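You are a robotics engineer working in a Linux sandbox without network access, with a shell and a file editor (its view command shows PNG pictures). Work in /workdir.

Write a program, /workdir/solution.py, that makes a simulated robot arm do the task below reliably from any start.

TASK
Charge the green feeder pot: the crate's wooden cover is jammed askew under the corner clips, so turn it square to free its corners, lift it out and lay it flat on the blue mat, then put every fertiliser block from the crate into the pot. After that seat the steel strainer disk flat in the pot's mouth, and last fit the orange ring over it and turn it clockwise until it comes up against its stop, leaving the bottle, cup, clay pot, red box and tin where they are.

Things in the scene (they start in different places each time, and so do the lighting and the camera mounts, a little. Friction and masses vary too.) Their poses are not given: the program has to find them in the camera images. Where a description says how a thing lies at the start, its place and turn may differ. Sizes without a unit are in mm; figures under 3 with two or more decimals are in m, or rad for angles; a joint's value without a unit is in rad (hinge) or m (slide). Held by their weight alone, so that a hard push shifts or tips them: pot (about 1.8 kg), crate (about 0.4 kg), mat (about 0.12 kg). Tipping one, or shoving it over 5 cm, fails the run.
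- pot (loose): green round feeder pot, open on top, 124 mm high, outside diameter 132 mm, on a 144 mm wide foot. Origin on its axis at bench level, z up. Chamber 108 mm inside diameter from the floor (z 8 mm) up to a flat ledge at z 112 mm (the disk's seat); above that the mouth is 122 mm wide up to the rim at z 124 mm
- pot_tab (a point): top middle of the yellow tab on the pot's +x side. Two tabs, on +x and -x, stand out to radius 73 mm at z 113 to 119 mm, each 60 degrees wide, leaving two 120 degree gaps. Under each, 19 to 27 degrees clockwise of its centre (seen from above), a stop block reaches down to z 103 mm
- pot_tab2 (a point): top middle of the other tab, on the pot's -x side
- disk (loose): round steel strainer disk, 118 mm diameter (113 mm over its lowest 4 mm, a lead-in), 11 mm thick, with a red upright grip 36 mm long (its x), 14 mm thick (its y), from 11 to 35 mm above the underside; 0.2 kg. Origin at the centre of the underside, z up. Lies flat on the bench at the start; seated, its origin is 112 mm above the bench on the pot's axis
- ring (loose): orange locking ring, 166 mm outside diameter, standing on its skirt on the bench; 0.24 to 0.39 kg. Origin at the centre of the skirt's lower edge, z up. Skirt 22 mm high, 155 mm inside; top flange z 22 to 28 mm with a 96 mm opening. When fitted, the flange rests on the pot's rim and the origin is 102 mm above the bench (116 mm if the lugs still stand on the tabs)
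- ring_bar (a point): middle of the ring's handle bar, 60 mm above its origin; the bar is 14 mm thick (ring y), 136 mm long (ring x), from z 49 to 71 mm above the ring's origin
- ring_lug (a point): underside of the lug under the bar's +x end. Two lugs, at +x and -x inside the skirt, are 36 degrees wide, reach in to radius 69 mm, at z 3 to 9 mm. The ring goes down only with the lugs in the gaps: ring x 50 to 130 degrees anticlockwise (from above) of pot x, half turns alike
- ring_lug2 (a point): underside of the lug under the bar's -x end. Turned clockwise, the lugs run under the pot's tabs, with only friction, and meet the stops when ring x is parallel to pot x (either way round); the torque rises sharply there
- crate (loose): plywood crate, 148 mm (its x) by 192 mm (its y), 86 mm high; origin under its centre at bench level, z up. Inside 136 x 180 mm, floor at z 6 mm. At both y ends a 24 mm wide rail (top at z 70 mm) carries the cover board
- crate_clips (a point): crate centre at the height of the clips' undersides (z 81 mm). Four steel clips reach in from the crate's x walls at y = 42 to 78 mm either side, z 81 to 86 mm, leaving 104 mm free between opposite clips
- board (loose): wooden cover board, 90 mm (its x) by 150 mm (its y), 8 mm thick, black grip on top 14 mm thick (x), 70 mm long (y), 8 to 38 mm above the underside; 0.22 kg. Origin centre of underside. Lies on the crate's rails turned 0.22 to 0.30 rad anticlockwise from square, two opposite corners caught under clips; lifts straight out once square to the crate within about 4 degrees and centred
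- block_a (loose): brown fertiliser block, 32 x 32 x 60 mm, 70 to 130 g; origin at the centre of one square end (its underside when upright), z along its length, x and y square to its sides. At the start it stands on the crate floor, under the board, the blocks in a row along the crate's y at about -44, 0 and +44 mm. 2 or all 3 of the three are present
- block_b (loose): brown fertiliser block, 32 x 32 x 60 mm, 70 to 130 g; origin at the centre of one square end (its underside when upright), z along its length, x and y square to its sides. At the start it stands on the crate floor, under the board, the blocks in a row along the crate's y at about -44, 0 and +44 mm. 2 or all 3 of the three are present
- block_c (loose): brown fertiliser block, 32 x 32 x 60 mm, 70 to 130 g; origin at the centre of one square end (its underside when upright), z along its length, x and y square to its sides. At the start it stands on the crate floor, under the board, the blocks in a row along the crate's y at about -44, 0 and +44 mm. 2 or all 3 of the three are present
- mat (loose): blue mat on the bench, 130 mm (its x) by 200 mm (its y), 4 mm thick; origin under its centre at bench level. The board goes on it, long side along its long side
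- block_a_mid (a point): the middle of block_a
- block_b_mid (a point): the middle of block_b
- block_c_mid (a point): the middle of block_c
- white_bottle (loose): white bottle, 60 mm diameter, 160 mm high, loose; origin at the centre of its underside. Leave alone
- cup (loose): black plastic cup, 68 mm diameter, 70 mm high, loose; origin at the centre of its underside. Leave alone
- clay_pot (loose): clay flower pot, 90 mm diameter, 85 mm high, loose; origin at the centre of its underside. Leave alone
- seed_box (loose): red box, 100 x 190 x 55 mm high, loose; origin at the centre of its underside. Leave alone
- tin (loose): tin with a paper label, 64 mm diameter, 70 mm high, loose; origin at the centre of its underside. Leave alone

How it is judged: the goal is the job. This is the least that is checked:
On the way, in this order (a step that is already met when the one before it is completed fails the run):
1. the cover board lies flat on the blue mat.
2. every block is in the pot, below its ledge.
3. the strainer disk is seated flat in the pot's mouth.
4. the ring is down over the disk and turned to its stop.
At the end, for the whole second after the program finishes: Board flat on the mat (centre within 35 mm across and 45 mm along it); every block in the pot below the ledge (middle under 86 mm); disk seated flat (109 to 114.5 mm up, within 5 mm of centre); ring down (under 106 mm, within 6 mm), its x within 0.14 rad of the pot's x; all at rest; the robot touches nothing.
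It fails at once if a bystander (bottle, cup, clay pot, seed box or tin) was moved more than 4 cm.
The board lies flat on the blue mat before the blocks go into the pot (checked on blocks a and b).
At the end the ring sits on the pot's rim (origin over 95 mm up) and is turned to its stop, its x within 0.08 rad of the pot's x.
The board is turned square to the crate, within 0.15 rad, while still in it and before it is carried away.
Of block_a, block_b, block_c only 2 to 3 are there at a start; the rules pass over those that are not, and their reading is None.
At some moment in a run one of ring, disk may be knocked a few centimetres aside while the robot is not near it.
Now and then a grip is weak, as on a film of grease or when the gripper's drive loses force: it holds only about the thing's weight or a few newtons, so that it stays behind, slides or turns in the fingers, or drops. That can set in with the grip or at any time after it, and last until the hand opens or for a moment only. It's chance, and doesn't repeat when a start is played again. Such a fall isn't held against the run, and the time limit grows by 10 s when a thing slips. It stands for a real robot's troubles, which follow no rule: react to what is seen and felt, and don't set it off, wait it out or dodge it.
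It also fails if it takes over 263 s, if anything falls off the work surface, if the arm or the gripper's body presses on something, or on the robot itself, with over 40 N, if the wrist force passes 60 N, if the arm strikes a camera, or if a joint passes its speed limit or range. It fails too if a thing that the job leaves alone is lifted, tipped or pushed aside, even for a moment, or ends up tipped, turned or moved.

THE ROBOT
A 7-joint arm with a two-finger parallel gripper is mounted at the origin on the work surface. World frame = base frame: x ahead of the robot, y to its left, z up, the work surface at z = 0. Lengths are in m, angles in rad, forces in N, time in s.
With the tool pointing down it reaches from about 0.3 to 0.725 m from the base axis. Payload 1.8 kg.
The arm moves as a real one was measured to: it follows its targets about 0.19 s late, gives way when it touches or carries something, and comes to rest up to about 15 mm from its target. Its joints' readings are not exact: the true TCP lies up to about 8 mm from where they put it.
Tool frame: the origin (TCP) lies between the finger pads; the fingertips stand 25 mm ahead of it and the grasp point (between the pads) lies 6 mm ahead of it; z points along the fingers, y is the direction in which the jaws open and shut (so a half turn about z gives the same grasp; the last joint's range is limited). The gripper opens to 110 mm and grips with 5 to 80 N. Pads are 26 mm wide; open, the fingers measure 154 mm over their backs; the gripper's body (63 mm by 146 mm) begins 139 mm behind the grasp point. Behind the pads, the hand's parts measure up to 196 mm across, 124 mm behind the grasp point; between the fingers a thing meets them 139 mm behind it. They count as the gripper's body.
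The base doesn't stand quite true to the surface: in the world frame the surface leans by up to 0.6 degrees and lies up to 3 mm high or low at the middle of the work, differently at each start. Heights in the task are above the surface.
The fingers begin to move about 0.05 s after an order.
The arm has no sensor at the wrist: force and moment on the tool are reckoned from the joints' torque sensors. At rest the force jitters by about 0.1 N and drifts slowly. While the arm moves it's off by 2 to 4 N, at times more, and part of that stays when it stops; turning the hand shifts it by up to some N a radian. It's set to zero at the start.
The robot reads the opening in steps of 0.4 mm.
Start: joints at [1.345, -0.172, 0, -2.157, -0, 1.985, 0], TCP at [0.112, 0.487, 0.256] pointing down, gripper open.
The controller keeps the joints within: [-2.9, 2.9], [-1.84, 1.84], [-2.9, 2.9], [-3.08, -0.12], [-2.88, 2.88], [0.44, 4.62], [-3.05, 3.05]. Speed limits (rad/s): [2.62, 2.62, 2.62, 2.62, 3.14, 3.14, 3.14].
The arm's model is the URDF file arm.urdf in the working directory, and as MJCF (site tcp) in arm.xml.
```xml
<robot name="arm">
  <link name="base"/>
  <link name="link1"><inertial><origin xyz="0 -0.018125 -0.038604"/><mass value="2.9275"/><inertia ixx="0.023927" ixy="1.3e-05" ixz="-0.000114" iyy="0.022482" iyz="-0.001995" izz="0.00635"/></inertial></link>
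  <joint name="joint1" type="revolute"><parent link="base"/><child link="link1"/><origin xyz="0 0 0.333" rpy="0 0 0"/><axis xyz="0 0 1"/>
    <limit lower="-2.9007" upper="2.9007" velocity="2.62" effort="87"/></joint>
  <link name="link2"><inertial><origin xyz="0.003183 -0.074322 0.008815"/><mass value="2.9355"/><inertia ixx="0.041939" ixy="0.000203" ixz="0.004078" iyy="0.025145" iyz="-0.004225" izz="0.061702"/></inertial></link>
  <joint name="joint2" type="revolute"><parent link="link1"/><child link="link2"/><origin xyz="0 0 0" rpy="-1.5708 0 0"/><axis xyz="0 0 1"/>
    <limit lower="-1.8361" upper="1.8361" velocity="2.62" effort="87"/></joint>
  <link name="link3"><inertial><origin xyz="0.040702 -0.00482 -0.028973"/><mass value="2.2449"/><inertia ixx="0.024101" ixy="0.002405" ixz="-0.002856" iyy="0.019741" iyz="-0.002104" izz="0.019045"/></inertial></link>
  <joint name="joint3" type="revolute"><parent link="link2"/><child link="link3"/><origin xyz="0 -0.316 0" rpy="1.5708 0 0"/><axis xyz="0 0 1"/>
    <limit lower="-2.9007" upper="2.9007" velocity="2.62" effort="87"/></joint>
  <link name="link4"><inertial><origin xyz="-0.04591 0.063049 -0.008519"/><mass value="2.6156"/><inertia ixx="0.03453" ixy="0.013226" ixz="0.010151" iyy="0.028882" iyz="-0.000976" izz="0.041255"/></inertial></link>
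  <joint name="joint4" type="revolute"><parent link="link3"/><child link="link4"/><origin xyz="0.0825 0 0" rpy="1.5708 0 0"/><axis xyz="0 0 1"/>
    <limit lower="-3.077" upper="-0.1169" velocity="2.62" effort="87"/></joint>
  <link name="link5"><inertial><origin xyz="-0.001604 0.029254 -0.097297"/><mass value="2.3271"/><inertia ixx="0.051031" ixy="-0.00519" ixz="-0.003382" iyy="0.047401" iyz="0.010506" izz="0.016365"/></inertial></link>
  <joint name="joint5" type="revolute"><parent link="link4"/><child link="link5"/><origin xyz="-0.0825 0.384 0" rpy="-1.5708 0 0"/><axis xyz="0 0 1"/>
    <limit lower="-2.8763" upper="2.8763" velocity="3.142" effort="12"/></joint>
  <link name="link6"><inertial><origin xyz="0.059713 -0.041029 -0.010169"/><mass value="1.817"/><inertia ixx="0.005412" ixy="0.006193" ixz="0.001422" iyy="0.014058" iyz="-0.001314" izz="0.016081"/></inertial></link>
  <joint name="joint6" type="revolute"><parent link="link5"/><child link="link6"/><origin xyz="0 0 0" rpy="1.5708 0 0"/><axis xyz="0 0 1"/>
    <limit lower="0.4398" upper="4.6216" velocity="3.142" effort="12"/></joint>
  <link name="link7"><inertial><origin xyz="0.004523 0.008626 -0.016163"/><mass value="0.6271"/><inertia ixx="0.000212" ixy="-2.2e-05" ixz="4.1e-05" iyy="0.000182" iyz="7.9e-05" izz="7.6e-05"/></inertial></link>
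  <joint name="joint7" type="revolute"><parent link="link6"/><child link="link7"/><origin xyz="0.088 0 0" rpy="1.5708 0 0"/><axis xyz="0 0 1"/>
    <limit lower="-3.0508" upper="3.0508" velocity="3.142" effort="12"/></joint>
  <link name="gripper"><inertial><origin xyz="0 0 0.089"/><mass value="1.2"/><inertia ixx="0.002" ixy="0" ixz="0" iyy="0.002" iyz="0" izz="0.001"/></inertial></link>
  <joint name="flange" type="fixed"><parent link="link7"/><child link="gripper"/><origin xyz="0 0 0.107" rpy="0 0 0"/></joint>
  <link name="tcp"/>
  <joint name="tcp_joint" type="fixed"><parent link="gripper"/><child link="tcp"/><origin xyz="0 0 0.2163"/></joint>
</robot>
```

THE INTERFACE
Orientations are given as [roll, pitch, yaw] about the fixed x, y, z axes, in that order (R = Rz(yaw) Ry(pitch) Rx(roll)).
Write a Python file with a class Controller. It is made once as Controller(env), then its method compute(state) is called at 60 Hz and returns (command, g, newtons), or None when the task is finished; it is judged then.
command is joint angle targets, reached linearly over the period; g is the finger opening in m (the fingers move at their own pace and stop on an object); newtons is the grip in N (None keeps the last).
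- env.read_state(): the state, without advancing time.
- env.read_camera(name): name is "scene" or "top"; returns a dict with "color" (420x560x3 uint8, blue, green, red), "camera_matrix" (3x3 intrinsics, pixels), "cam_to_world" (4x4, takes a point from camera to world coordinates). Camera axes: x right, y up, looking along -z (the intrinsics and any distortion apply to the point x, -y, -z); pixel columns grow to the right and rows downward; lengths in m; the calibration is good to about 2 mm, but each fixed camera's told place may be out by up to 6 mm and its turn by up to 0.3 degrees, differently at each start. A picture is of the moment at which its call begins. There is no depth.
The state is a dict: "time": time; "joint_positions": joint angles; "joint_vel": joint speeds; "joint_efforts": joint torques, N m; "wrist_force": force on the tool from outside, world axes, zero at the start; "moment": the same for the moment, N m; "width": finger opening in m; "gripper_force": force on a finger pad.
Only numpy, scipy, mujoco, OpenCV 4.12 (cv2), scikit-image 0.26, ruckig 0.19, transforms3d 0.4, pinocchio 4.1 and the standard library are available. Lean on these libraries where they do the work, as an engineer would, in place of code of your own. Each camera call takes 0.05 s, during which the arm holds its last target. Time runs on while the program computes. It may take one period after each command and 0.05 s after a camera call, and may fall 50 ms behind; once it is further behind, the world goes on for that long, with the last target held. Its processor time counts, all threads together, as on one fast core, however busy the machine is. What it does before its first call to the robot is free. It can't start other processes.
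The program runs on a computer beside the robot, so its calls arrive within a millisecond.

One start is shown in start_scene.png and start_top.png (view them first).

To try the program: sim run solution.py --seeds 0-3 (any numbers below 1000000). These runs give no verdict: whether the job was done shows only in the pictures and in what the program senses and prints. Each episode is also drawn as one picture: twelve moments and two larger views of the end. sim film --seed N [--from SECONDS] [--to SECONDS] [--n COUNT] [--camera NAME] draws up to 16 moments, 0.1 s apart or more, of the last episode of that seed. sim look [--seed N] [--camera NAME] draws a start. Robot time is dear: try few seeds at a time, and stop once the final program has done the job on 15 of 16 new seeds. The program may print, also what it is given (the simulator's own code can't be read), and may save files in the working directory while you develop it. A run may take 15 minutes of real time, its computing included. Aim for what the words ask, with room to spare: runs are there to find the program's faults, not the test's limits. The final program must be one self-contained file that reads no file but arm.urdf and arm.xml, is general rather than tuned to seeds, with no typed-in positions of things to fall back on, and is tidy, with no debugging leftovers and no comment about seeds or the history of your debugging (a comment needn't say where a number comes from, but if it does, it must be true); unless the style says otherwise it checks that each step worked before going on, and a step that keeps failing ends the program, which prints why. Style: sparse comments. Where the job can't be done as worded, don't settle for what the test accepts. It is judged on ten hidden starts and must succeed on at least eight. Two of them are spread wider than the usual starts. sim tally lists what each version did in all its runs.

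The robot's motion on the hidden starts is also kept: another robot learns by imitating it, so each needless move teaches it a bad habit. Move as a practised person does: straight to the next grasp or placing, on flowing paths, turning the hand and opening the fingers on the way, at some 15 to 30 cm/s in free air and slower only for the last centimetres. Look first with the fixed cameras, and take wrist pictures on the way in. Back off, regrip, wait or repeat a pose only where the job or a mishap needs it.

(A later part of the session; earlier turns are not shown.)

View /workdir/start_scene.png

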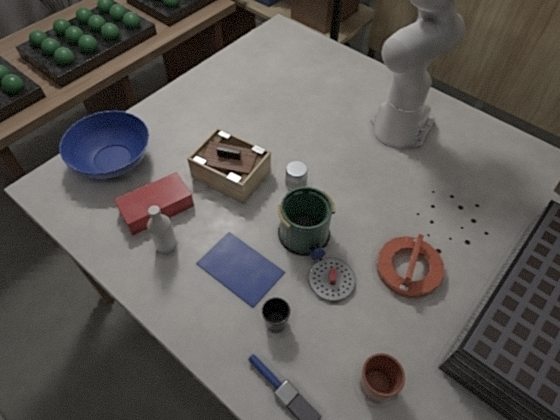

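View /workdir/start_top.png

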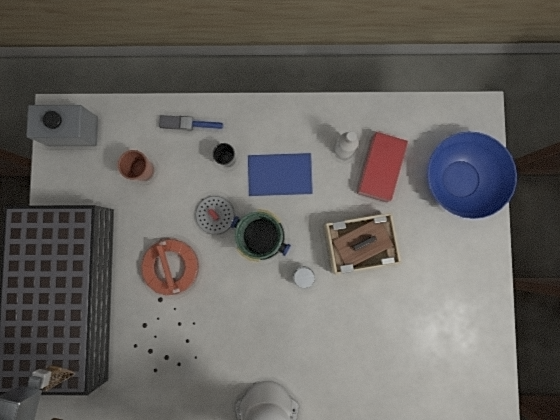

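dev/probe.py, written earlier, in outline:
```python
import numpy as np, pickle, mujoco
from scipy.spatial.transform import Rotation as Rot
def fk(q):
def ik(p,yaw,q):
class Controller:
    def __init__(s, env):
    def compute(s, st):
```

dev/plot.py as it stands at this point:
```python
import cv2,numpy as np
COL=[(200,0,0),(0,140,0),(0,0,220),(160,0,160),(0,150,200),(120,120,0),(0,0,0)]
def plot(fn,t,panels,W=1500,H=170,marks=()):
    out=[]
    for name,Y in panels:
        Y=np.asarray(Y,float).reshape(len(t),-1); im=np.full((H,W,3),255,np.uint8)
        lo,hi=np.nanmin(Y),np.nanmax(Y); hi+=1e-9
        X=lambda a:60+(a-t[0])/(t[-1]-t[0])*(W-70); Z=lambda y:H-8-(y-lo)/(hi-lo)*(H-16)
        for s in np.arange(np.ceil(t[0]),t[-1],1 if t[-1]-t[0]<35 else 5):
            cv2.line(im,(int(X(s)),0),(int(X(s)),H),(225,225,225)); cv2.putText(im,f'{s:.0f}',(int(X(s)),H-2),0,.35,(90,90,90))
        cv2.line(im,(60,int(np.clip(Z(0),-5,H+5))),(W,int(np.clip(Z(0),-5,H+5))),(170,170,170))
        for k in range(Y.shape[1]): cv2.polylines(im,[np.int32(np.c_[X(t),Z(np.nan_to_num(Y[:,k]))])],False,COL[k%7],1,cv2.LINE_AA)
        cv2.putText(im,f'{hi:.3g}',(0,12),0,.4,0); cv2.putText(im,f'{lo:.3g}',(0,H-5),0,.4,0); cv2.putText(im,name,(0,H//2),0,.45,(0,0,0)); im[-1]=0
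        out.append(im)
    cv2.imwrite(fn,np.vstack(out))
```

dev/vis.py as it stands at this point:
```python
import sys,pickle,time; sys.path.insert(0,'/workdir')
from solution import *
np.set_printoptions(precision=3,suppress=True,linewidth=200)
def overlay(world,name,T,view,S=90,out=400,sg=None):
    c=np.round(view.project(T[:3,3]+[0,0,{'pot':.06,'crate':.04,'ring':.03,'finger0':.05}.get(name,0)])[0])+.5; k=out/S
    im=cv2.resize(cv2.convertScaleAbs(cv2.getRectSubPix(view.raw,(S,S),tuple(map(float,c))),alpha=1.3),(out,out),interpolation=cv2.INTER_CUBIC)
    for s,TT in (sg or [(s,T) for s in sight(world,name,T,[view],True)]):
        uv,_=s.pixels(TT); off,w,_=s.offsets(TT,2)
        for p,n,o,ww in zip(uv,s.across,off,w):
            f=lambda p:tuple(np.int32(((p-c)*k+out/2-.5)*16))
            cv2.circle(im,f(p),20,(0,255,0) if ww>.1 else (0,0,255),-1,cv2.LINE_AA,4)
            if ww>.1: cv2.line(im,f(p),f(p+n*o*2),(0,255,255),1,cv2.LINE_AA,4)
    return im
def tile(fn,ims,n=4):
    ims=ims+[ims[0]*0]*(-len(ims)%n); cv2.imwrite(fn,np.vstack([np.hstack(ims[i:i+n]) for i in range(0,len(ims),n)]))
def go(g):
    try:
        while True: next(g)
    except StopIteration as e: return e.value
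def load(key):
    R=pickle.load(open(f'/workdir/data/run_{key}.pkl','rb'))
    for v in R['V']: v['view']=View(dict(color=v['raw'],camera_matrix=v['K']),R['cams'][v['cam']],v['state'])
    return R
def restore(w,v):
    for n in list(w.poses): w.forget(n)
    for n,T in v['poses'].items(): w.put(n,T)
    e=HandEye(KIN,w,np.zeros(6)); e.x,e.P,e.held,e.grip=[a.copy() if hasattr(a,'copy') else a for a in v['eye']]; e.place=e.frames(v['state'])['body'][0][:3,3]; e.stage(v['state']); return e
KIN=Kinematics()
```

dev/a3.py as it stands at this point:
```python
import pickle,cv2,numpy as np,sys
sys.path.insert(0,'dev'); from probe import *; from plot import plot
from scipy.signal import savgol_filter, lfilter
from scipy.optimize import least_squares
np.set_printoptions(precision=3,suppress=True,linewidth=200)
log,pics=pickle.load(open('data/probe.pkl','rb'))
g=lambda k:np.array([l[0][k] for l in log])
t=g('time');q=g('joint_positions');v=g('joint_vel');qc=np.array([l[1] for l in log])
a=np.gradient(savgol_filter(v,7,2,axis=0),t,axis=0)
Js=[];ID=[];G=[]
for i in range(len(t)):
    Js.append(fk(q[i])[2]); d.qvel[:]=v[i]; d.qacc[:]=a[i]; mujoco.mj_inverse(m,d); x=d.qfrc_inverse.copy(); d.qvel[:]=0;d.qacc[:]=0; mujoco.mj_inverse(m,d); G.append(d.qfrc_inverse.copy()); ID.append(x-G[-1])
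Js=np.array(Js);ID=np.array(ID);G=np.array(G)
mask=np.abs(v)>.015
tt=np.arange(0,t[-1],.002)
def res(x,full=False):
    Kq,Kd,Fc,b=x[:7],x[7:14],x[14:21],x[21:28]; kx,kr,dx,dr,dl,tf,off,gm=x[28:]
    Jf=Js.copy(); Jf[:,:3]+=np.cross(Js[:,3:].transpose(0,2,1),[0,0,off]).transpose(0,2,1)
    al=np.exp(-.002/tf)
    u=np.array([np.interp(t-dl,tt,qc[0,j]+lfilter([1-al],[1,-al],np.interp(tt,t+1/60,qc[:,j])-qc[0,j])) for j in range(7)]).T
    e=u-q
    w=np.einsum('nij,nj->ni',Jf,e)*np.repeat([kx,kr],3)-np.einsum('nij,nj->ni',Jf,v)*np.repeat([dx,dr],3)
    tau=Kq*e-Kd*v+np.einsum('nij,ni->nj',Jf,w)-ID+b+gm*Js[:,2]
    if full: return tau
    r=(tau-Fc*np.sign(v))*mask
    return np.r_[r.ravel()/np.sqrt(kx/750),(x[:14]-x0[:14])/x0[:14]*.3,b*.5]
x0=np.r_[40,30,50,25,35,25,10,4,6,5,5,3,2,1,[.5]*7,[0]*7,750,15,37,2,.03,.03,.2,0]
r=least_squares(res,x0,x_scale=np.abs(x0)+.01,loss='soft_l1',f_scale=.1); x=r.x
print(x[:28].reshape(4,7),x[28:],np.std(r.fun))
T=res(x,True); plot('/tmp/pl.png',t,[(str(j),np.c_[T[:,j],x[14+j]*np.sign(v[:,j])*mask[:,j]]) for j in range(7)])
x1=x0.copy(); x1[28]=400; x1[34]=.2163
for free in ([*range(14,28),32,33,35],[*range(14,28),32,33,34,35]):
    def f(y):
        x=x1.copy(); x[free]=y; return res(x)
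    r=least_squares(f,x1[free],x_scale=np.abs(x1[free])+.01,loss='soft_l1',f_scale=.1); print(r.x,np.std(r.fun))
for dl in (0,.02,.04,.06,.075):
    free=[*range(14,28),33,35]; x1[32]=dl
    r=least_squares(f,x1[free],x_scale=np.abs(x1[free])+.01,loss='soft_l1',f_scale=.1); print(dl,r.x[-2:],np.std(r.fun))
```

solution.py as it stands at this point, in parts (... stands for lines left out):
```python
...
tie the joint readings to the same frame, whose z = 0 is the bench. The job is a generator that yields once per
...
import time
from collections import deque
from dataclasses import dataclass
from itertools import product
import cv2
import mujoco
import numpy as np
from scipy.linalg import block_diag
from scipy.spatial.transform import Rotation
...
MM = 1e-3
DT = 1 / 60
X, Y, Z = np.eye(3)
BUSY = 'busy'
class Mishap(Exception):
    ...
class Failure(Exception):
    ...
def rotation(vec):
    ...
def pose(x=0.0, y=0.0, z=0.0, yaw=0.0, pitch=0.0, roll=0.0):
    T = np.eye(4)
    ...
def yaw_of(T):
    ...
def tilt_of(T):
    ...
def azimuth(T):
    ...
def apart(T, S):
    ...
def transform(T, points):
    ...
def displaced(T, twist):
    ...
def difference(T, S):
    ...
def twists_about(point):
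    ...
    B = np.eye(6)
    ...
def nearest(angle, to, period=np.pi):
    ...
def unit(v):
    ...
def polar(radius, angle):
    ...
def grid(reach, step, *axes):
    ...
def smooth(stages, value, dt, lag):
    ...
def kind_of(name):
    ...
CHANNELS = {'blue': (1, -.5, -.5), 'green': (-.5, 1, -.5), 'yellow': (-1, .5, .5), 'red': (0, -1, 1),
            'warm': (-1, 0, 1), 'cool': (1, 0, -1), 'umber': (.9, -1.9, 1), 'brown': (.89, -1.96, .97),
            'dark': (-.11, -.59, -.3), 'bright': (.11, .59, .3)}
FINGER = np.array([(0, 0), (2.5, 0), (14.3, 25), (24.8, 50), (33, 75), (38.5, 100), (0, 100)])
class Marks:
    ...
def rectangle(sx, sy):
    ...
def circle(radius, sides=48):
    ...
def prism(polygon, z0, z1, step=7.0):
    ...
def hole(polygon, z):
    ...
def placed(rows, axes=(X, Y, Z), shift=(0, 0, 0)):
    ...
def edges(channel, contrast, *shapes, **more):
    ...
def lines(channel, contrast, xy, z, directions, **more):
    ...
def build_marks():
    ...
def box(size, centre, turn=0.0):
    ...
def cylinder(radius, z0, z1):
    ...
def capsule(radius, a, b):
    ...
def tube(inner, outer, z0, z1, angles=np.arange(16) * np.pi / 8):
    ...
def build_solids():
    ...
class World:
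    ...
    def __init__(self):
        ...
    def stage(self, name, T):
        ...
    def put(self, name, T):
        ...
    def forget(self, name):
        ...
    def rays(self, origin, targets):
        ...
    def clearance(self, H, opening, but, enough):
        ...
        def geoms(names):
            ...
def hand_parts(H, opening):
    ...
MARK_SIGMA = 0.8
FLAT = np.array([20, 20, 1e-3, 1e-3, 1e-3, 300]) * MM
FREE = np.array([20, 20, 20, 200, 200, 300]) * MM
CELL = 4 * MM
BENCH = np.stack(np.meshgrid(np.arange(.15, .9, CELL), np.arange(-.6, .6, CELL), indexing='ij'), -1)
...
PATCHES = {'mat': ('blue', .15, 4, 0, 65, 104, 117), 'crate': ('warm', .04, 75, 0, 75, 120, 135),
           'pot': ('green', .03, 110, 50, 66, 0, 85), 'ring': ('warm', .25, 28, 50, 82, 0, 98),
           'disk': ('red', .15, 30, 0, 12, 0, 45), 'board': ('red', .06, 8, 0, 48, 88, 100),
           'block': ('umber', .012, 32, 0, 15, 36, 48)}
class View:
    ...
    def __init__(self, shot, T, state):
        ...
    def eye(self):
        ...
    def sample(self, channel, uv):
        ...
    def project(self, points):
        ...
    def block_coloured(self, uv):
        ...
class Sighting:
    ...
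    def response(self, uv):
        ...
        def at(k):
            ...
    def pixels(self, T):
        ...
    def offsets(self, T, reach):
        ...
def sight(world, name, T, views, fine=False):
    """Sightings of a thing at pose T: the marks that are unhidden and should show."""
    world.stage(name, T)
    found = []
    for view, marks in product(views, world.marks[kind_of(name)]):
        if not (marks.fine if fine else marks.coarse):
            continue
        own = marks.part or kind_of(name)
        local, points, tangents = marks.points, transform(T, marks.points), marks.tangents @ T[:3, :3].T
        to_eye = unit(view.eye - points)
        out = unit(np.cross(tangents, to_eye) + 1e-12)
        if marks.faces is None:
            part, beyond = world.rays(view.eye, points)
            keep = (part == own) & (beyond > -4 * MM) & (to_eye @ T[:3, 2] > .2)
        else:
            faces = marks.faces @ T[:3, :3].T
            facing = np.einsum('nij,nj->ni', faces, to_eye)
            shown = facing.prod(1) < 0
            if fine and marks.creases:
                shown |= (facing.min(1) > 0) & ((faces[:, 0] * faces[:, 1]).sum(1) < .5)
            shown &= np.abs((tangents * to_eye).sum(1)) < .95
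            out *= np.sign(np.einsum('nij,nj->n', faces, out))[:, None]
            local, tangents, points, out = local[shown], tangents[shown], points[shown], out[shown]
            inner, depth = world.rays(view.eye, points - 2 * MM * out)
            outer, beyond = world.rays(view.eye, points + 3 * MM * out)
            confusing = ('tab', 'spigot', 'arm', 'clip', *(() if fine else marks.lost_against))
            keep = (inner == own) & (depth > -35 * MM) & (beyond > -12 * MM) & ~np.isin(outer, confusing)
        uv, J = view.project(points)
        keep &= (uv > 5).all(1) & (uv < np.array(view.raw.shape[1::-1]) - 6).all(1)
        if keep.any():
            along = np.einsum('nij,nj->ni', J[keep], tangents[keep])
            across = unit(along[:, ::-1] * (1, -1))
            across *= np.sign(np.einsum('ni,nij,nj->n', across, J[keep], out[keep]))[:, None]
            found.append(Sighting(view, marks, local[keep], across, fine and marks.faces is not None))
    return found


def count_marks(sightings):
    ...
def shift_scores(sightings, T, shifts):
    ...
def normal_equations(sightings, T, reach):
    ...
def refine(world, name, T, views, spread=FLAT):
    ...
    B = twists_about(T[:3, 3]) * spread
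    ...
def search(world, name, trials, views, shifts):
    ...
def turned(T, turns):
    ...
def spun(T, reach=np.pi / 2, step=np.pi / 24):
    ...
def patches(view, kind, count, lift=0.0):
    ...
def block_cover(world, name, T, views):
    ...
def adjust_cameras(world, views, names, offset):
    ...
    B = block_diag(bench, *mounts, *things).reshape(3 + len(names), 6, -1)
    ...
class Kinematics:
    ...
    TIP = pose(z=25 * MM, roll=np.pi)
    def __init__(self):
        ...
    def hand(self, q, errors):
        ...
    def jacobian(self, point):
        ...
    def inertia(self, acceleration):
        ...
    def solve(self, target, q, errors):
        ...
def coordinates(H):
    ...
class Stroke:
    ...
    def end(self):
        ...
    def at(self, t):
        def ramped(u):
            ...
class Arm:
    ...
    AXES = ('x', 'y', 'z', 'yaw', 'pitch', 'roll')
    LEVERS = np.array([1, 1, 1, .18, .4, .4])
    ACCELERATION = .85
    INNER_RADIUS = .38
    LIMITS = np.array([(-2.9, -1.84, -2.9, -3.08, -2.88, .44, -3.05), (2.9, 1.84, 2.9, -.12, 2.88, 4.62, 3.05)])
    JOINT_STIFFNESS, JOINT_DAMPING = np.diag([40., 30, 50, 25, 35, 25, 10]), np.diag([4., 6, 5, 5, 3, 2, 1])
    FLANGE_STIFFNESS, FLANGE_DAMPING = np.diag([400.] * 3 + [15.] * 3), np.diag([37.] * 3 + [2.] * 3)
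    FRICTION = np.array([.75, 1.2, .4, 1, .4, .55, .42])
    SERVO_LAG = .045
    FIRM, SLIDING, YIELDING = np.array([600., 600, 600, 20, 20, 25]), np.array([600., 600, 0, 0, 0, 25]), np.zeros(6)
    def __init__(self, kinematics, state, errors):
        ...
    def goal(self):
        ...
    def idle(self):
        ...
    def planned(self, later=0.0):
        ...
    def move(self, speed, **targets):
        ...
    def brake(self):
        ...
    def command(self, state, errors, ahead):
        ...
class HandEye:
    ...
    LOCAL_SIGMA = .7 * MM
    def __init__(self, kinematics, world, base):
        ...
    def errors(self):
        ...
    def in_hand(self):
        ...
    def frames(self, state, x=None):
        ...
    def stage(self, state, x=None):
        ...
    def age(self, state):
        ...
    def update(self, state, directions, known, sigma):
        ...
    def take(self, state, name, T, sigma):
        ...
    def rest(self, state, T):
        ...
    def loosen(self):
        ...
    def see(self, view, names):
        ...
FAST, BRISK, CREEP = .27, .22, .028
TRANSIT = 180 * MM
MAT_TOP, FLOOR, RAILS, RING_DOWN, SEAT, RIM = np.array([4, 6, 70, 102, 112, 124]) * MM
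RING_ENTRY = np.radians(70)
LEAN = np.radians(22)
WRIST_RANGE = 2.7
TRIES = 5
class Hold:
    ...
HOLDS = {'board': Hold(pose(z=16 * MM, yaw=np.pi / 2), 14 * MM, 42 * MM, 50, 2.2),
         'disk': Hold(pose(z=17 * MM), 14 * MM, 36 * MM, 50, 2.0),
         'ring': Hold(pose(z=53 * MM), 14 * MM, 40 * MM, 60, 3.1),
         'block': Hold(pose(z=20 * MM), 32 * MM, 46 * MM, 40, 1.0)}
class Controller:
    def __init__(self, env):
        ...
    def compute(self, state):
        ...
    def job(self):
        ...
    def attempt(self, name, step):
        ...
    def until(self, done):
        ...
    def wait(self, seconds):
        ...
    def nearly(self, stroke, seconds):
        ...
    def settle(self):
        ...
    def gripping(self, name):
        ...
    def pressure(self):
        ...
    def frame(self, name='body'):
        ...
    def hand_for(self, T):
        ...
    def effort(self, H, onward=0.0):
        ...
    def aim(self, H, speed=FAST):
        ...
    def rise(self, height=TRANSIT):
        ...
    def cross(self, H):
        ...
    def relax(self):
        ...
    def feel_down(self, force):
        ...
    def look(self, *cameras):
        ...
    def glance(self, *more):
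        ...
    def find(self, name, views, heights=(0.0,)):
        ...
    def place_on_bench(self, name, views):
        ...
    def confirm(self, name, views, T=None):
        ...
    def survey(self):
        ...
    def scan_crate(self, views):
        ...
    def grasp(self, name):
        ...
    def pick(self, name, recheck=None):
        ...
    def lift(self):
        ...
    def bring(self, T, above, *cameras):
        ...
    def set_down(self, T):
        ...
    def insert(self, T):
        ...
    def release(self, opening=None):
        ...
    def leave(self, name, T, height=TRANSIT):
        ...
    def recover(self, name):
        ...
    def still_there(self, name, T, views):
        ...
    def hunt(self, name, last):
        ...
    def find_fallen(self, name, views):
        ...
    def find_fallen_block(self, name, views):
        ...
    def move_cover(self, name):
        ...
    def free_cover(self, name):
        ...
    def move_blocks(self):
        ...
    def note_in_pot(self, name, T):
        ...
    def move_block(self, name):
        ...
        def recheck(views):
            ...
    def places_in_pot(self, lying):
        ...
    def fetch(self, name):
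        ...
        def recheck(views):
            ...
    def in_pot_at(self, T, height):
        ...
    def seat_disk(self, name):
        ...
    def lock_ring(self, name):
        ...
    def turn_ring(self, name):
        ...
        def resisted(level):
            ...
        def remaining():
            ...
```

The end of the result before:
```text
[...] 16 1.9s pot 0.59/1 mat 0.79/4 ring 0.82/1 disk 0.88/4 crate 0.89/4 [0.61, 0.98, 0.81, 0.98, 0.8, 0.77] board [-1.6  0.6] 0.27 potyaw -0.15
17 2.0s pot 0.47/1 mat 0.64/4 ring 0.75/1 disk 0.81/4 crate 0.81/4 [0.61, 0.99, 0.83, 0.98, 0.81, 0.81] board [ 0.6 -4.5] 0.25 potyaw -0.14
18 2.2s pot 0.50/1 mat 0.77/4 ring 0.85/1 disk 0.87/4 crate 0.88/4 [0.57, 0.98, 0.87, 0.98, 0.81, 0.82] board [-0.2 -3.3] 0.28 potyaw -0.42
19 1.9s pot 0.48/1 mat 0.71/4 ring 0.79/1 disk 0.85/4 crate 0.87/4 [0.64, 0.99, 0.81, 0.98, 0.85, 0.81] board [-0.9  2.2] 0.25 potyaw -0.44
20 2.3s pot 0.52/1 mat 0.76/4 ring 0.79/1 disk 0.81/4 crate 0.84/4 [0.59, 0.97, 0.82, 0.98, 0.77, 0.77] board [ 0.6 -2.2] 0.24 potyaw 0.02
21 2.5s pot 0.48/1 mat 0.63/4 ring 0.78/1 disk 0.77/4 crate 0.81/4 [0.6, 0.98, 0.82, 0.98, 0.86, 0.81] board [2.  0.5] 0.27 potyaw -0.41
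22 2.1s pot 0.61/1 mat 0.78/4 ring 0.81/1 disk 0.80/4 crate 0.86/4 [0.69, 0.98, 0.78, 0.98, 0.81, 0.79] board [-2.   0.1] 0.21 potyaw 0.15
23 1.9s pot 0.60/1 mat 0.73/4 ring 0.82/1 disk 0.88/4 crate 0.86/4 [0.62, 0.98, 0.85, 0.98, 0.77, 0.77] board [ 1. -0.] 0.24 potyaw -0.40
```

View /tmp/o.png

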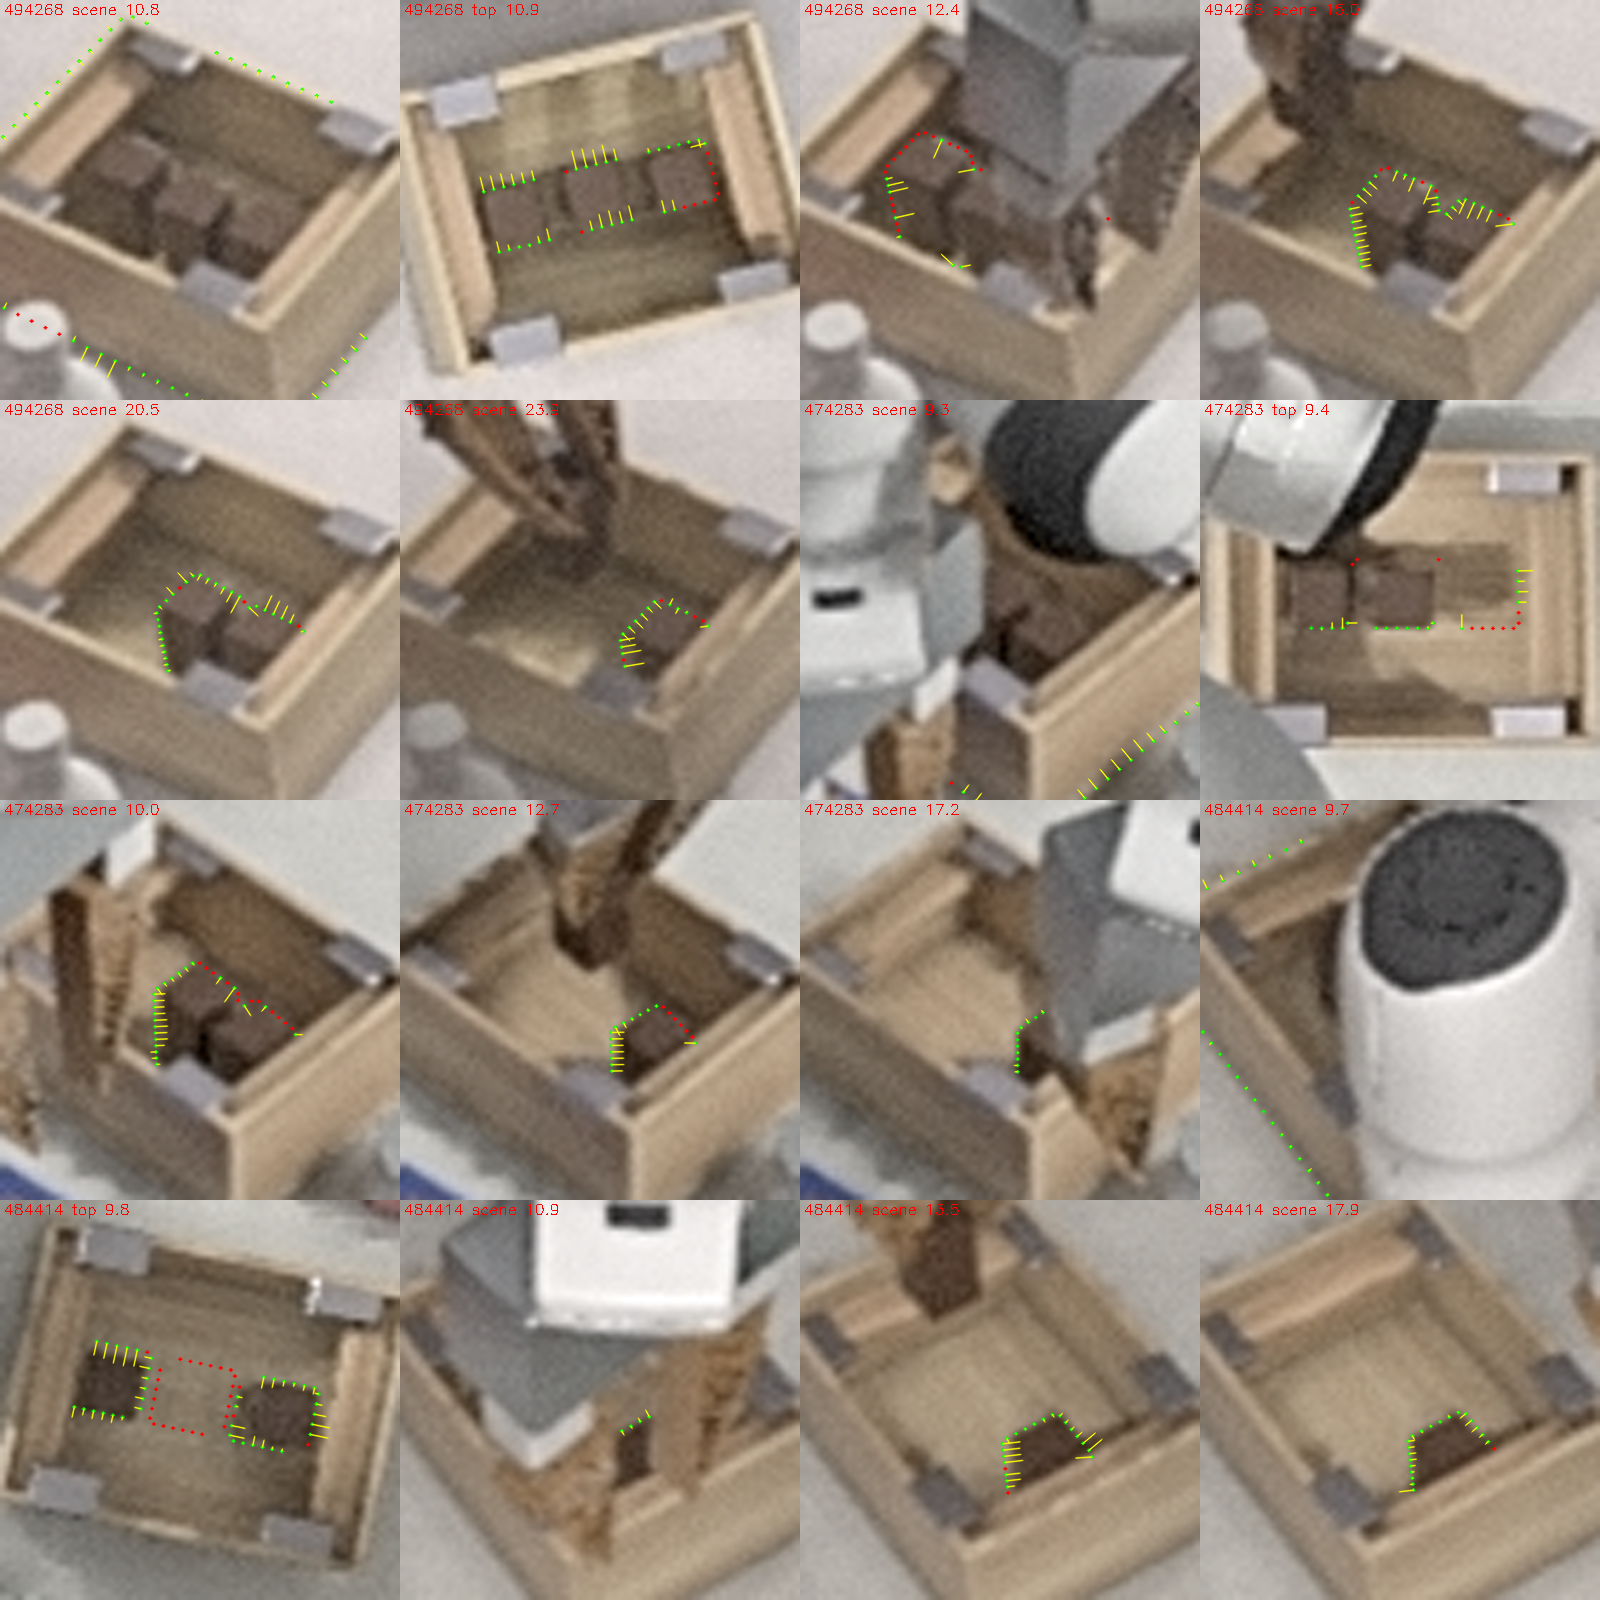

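```bash
cd /workdir; cat > dev/a4.py <<'E'
import pickle,numpy as np,sys
sys.path.insert(0,'dev'); from probe import *; from plot import plot
from scipy.signal import savgol_filter, lfilter
np.set_printoptions(precision=3,suppress=True,linewidth=200)
Kq=np.array([40,30,50,25,35,25,10.]);Kd=np.array([4,6,5,5,3,2,1.]);Kx=np.repeat([400,15.],3);Dx=np.repeat([37,2.],3)
def fl(q):
    p,R,_=fk(q); J=np.zeros((6,7)); mujoco.mj_jacBody(m,d,J[:3],J[3:],m.nbody-1); return d.xpos[-1].copy(),R,J
for key in sys.argv[1:]:
  L=pickle.load(open(f'data/run_{key}.pkl','rb'))['L'][1:]; g=lambda k:np.array([l[k] for l in L])
  t,q,v,qc=g('time'),g('joint_positions'),g('joint_vel'),g('cmd'); a=np.gradient(savgol_filter(v,5,2,axis=0),t,axis=0)
  tc=np.r_[t[1:],t[-1]+1/60]; kt=np.c_[tc-1/60+1e-5,tc].ravel(); kq=np.stack([np.r_[qc[:1],qc[:-1]],qc],1).reshape(-1,7); tt=np.arange(t[0],t[-1],.002)
  Ma=[];C=[];F=[]
  for i in range(len(t)):
    F.append(fl(q[i])); r=[]
    for vv,aa in((0,0),(v[i],0),(0,a[i])):
        d.qvel[:]=vv;d.qacc[:]=aa;mujoco.mj_inverse(m,d); r.append(d.qfrc_inverse.copy())
    C.append(r[1]-r[0]);Ma.append(r[2]-r[0])
  Ma=np.array(Ma);C=np.array(C);J=np.array([f[2] for f in F])
  for dl,tf in((.0,.078),(.025,.052),(.04,.038),(.06,.018),(.03,.06),(.02,.045)):
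    al=np.exp(-.002/tf); u=np.array([np.interp(t-dl,tt,qc[0,j]+lfilter([1-al],[1,-al],np.interp(tt,kt,kq[:,j])-qc[0,j])) for j in range(7)]).T
    lin=np.einsum('nij,nj->ni',J,u-q); true=np.array([np.r_[G[0]-f[0],Rot.from_matrix(G[1]@f[1].T).as_rotvec()] for f,G in zip(F,map(fl,u))]); o=[]
    for e in(lin,true):
      for c in(0,1):
        tau=Kq*(u-q)-Kd*v+np.einsum('nij,ni->nj',J,Kx*e-Dx*np.einsum('nij,nj->ni',J,v))-Ma-c*C; res=[];fr=[]
        for j in(0,1,3,5,6):
            k=np.abs(v[:,j])>.03; A=np.c_[np.sign(v[k,j]),v[k,j],np.ones(k.sum())]; x=np.linalg.lstsq(A,tau[k,j],rcond=None)[0]; res.append(np.std(tau[k,j]-A@x)); fr.append(x[:2])
        o.append((np.mean(res),np.array(fr).T))
    print(key,dl,tf,np.round([x[0] for x in o],3),min(o,key=lambda x:x[0])[1].ravel())
E
python dev/a4.py 494268 474283
```

```text
494268 0.0 0.078 [0.782 0.762 0.839 0.794] [ 0.752  1.473  0.378  0.671  0.361 -0.268 -0.52   2.031 -0.164  0.235]
494268 0.025 0.052 [0.771 0.745 0.836 0.786] [ 0.77   1.53   0.434  0.687  0.364 -0.147 -0.459  2.113 -0.163  0.265]
494268 0.04 0.038 [0.763 0.733 0.831 0.779] [ 0.748  1.529  0.441  0.698  0.366 -0.202 -0.458  2.12  -0.19   0.252]
494268 0.06 0.018 [0.759 0.725 0.831 0.776] [ 0.728  1.554  0.467  0.708  0.366 -0.109 -0.451  2.147 -0.196  0.263]
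494268 0.03 0.06 [0.787 0.761 0.843 0.796] [ 0.482  1.245  0.225  0.715  0.38  -1.22  -0.673  1.831 -0.412  0.007]
494268 0.02 0.045 [0.794 0.772 0.862 0.813] [ 1.036  1.789  0.621  0.659  0.348  0.838 -0.27   2.366  0.069  0.501]
474283 0.0 0.078 [0.488 0.477 0.523 0.486] [ 0.716  0.931  0.63   0.569  0.413 -0.076  1.354  1.057  0.273  0.073]
474283 0.025 0.052 [0.459 0.439 0.502 0.458] [0.742 0.997 0.71  0.59  0.416 0.054 1.397 1.096 0.27  0.097]
474283 0.04 0.038 [0.443 0.418 0.49  0.442] [ 0.731  1.015  0.729  0.601  0.418 -0.008  1.346  1.088  0.247  0.085]
474283 0.06 0.018 [0.427 0.398 0.479 0.427] [0.723 1.05  0.767 0.611 0.418 0.069 1.326 1.096 0.241 0.094]
474283 0.03 0.06 [0.497 0.475 0.535 0.494] [ 0.527  0.817  0.496  0.603  0.425 -1.142  0.848  0.865  0.066 -0.141]
474283 0.02 0.045 [0.481 0.468 0.524 0.481] [0.94  1.157 0.9   0.576 0.407 1.151 1.904 1.307 0.46  0.317]
```

```bash
cd /workdir; cat >> dev/a4.py <<'E'
dl,tf=.06,.018; al=np.exp(-.002/tf); u=np.array([np.interp(t-dl,tt,qc[0,j]+lfilter([1-al],[1,-al],np.interp(tt,kt,kq[:,j])-qc[0,j])) for j in range(7)]).T
e=np.einsum('nij,nj->ni',J,u-q); tau=Kq*(u-q)-Kd*v+np.einsum('nij,ni->nj',J,Kx*e-Dx*np.einsum('nij,nj->ni',J,v))-Ma-C; k=(t>26)&(t<42)
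plot('/tmp/pl.png',t[k],[(f'tau{j}',tau[k,j]) for j in(0,1,3,5)]+[('v',v[k]),('vcmd',np.gradient(qc,t,axis=0)[k]),('u-q',(u-q)[k]),('Ma',Ma[k])])
E
python dev/a4.py 494268 >/dev/null
```

View /tmp/pl.png

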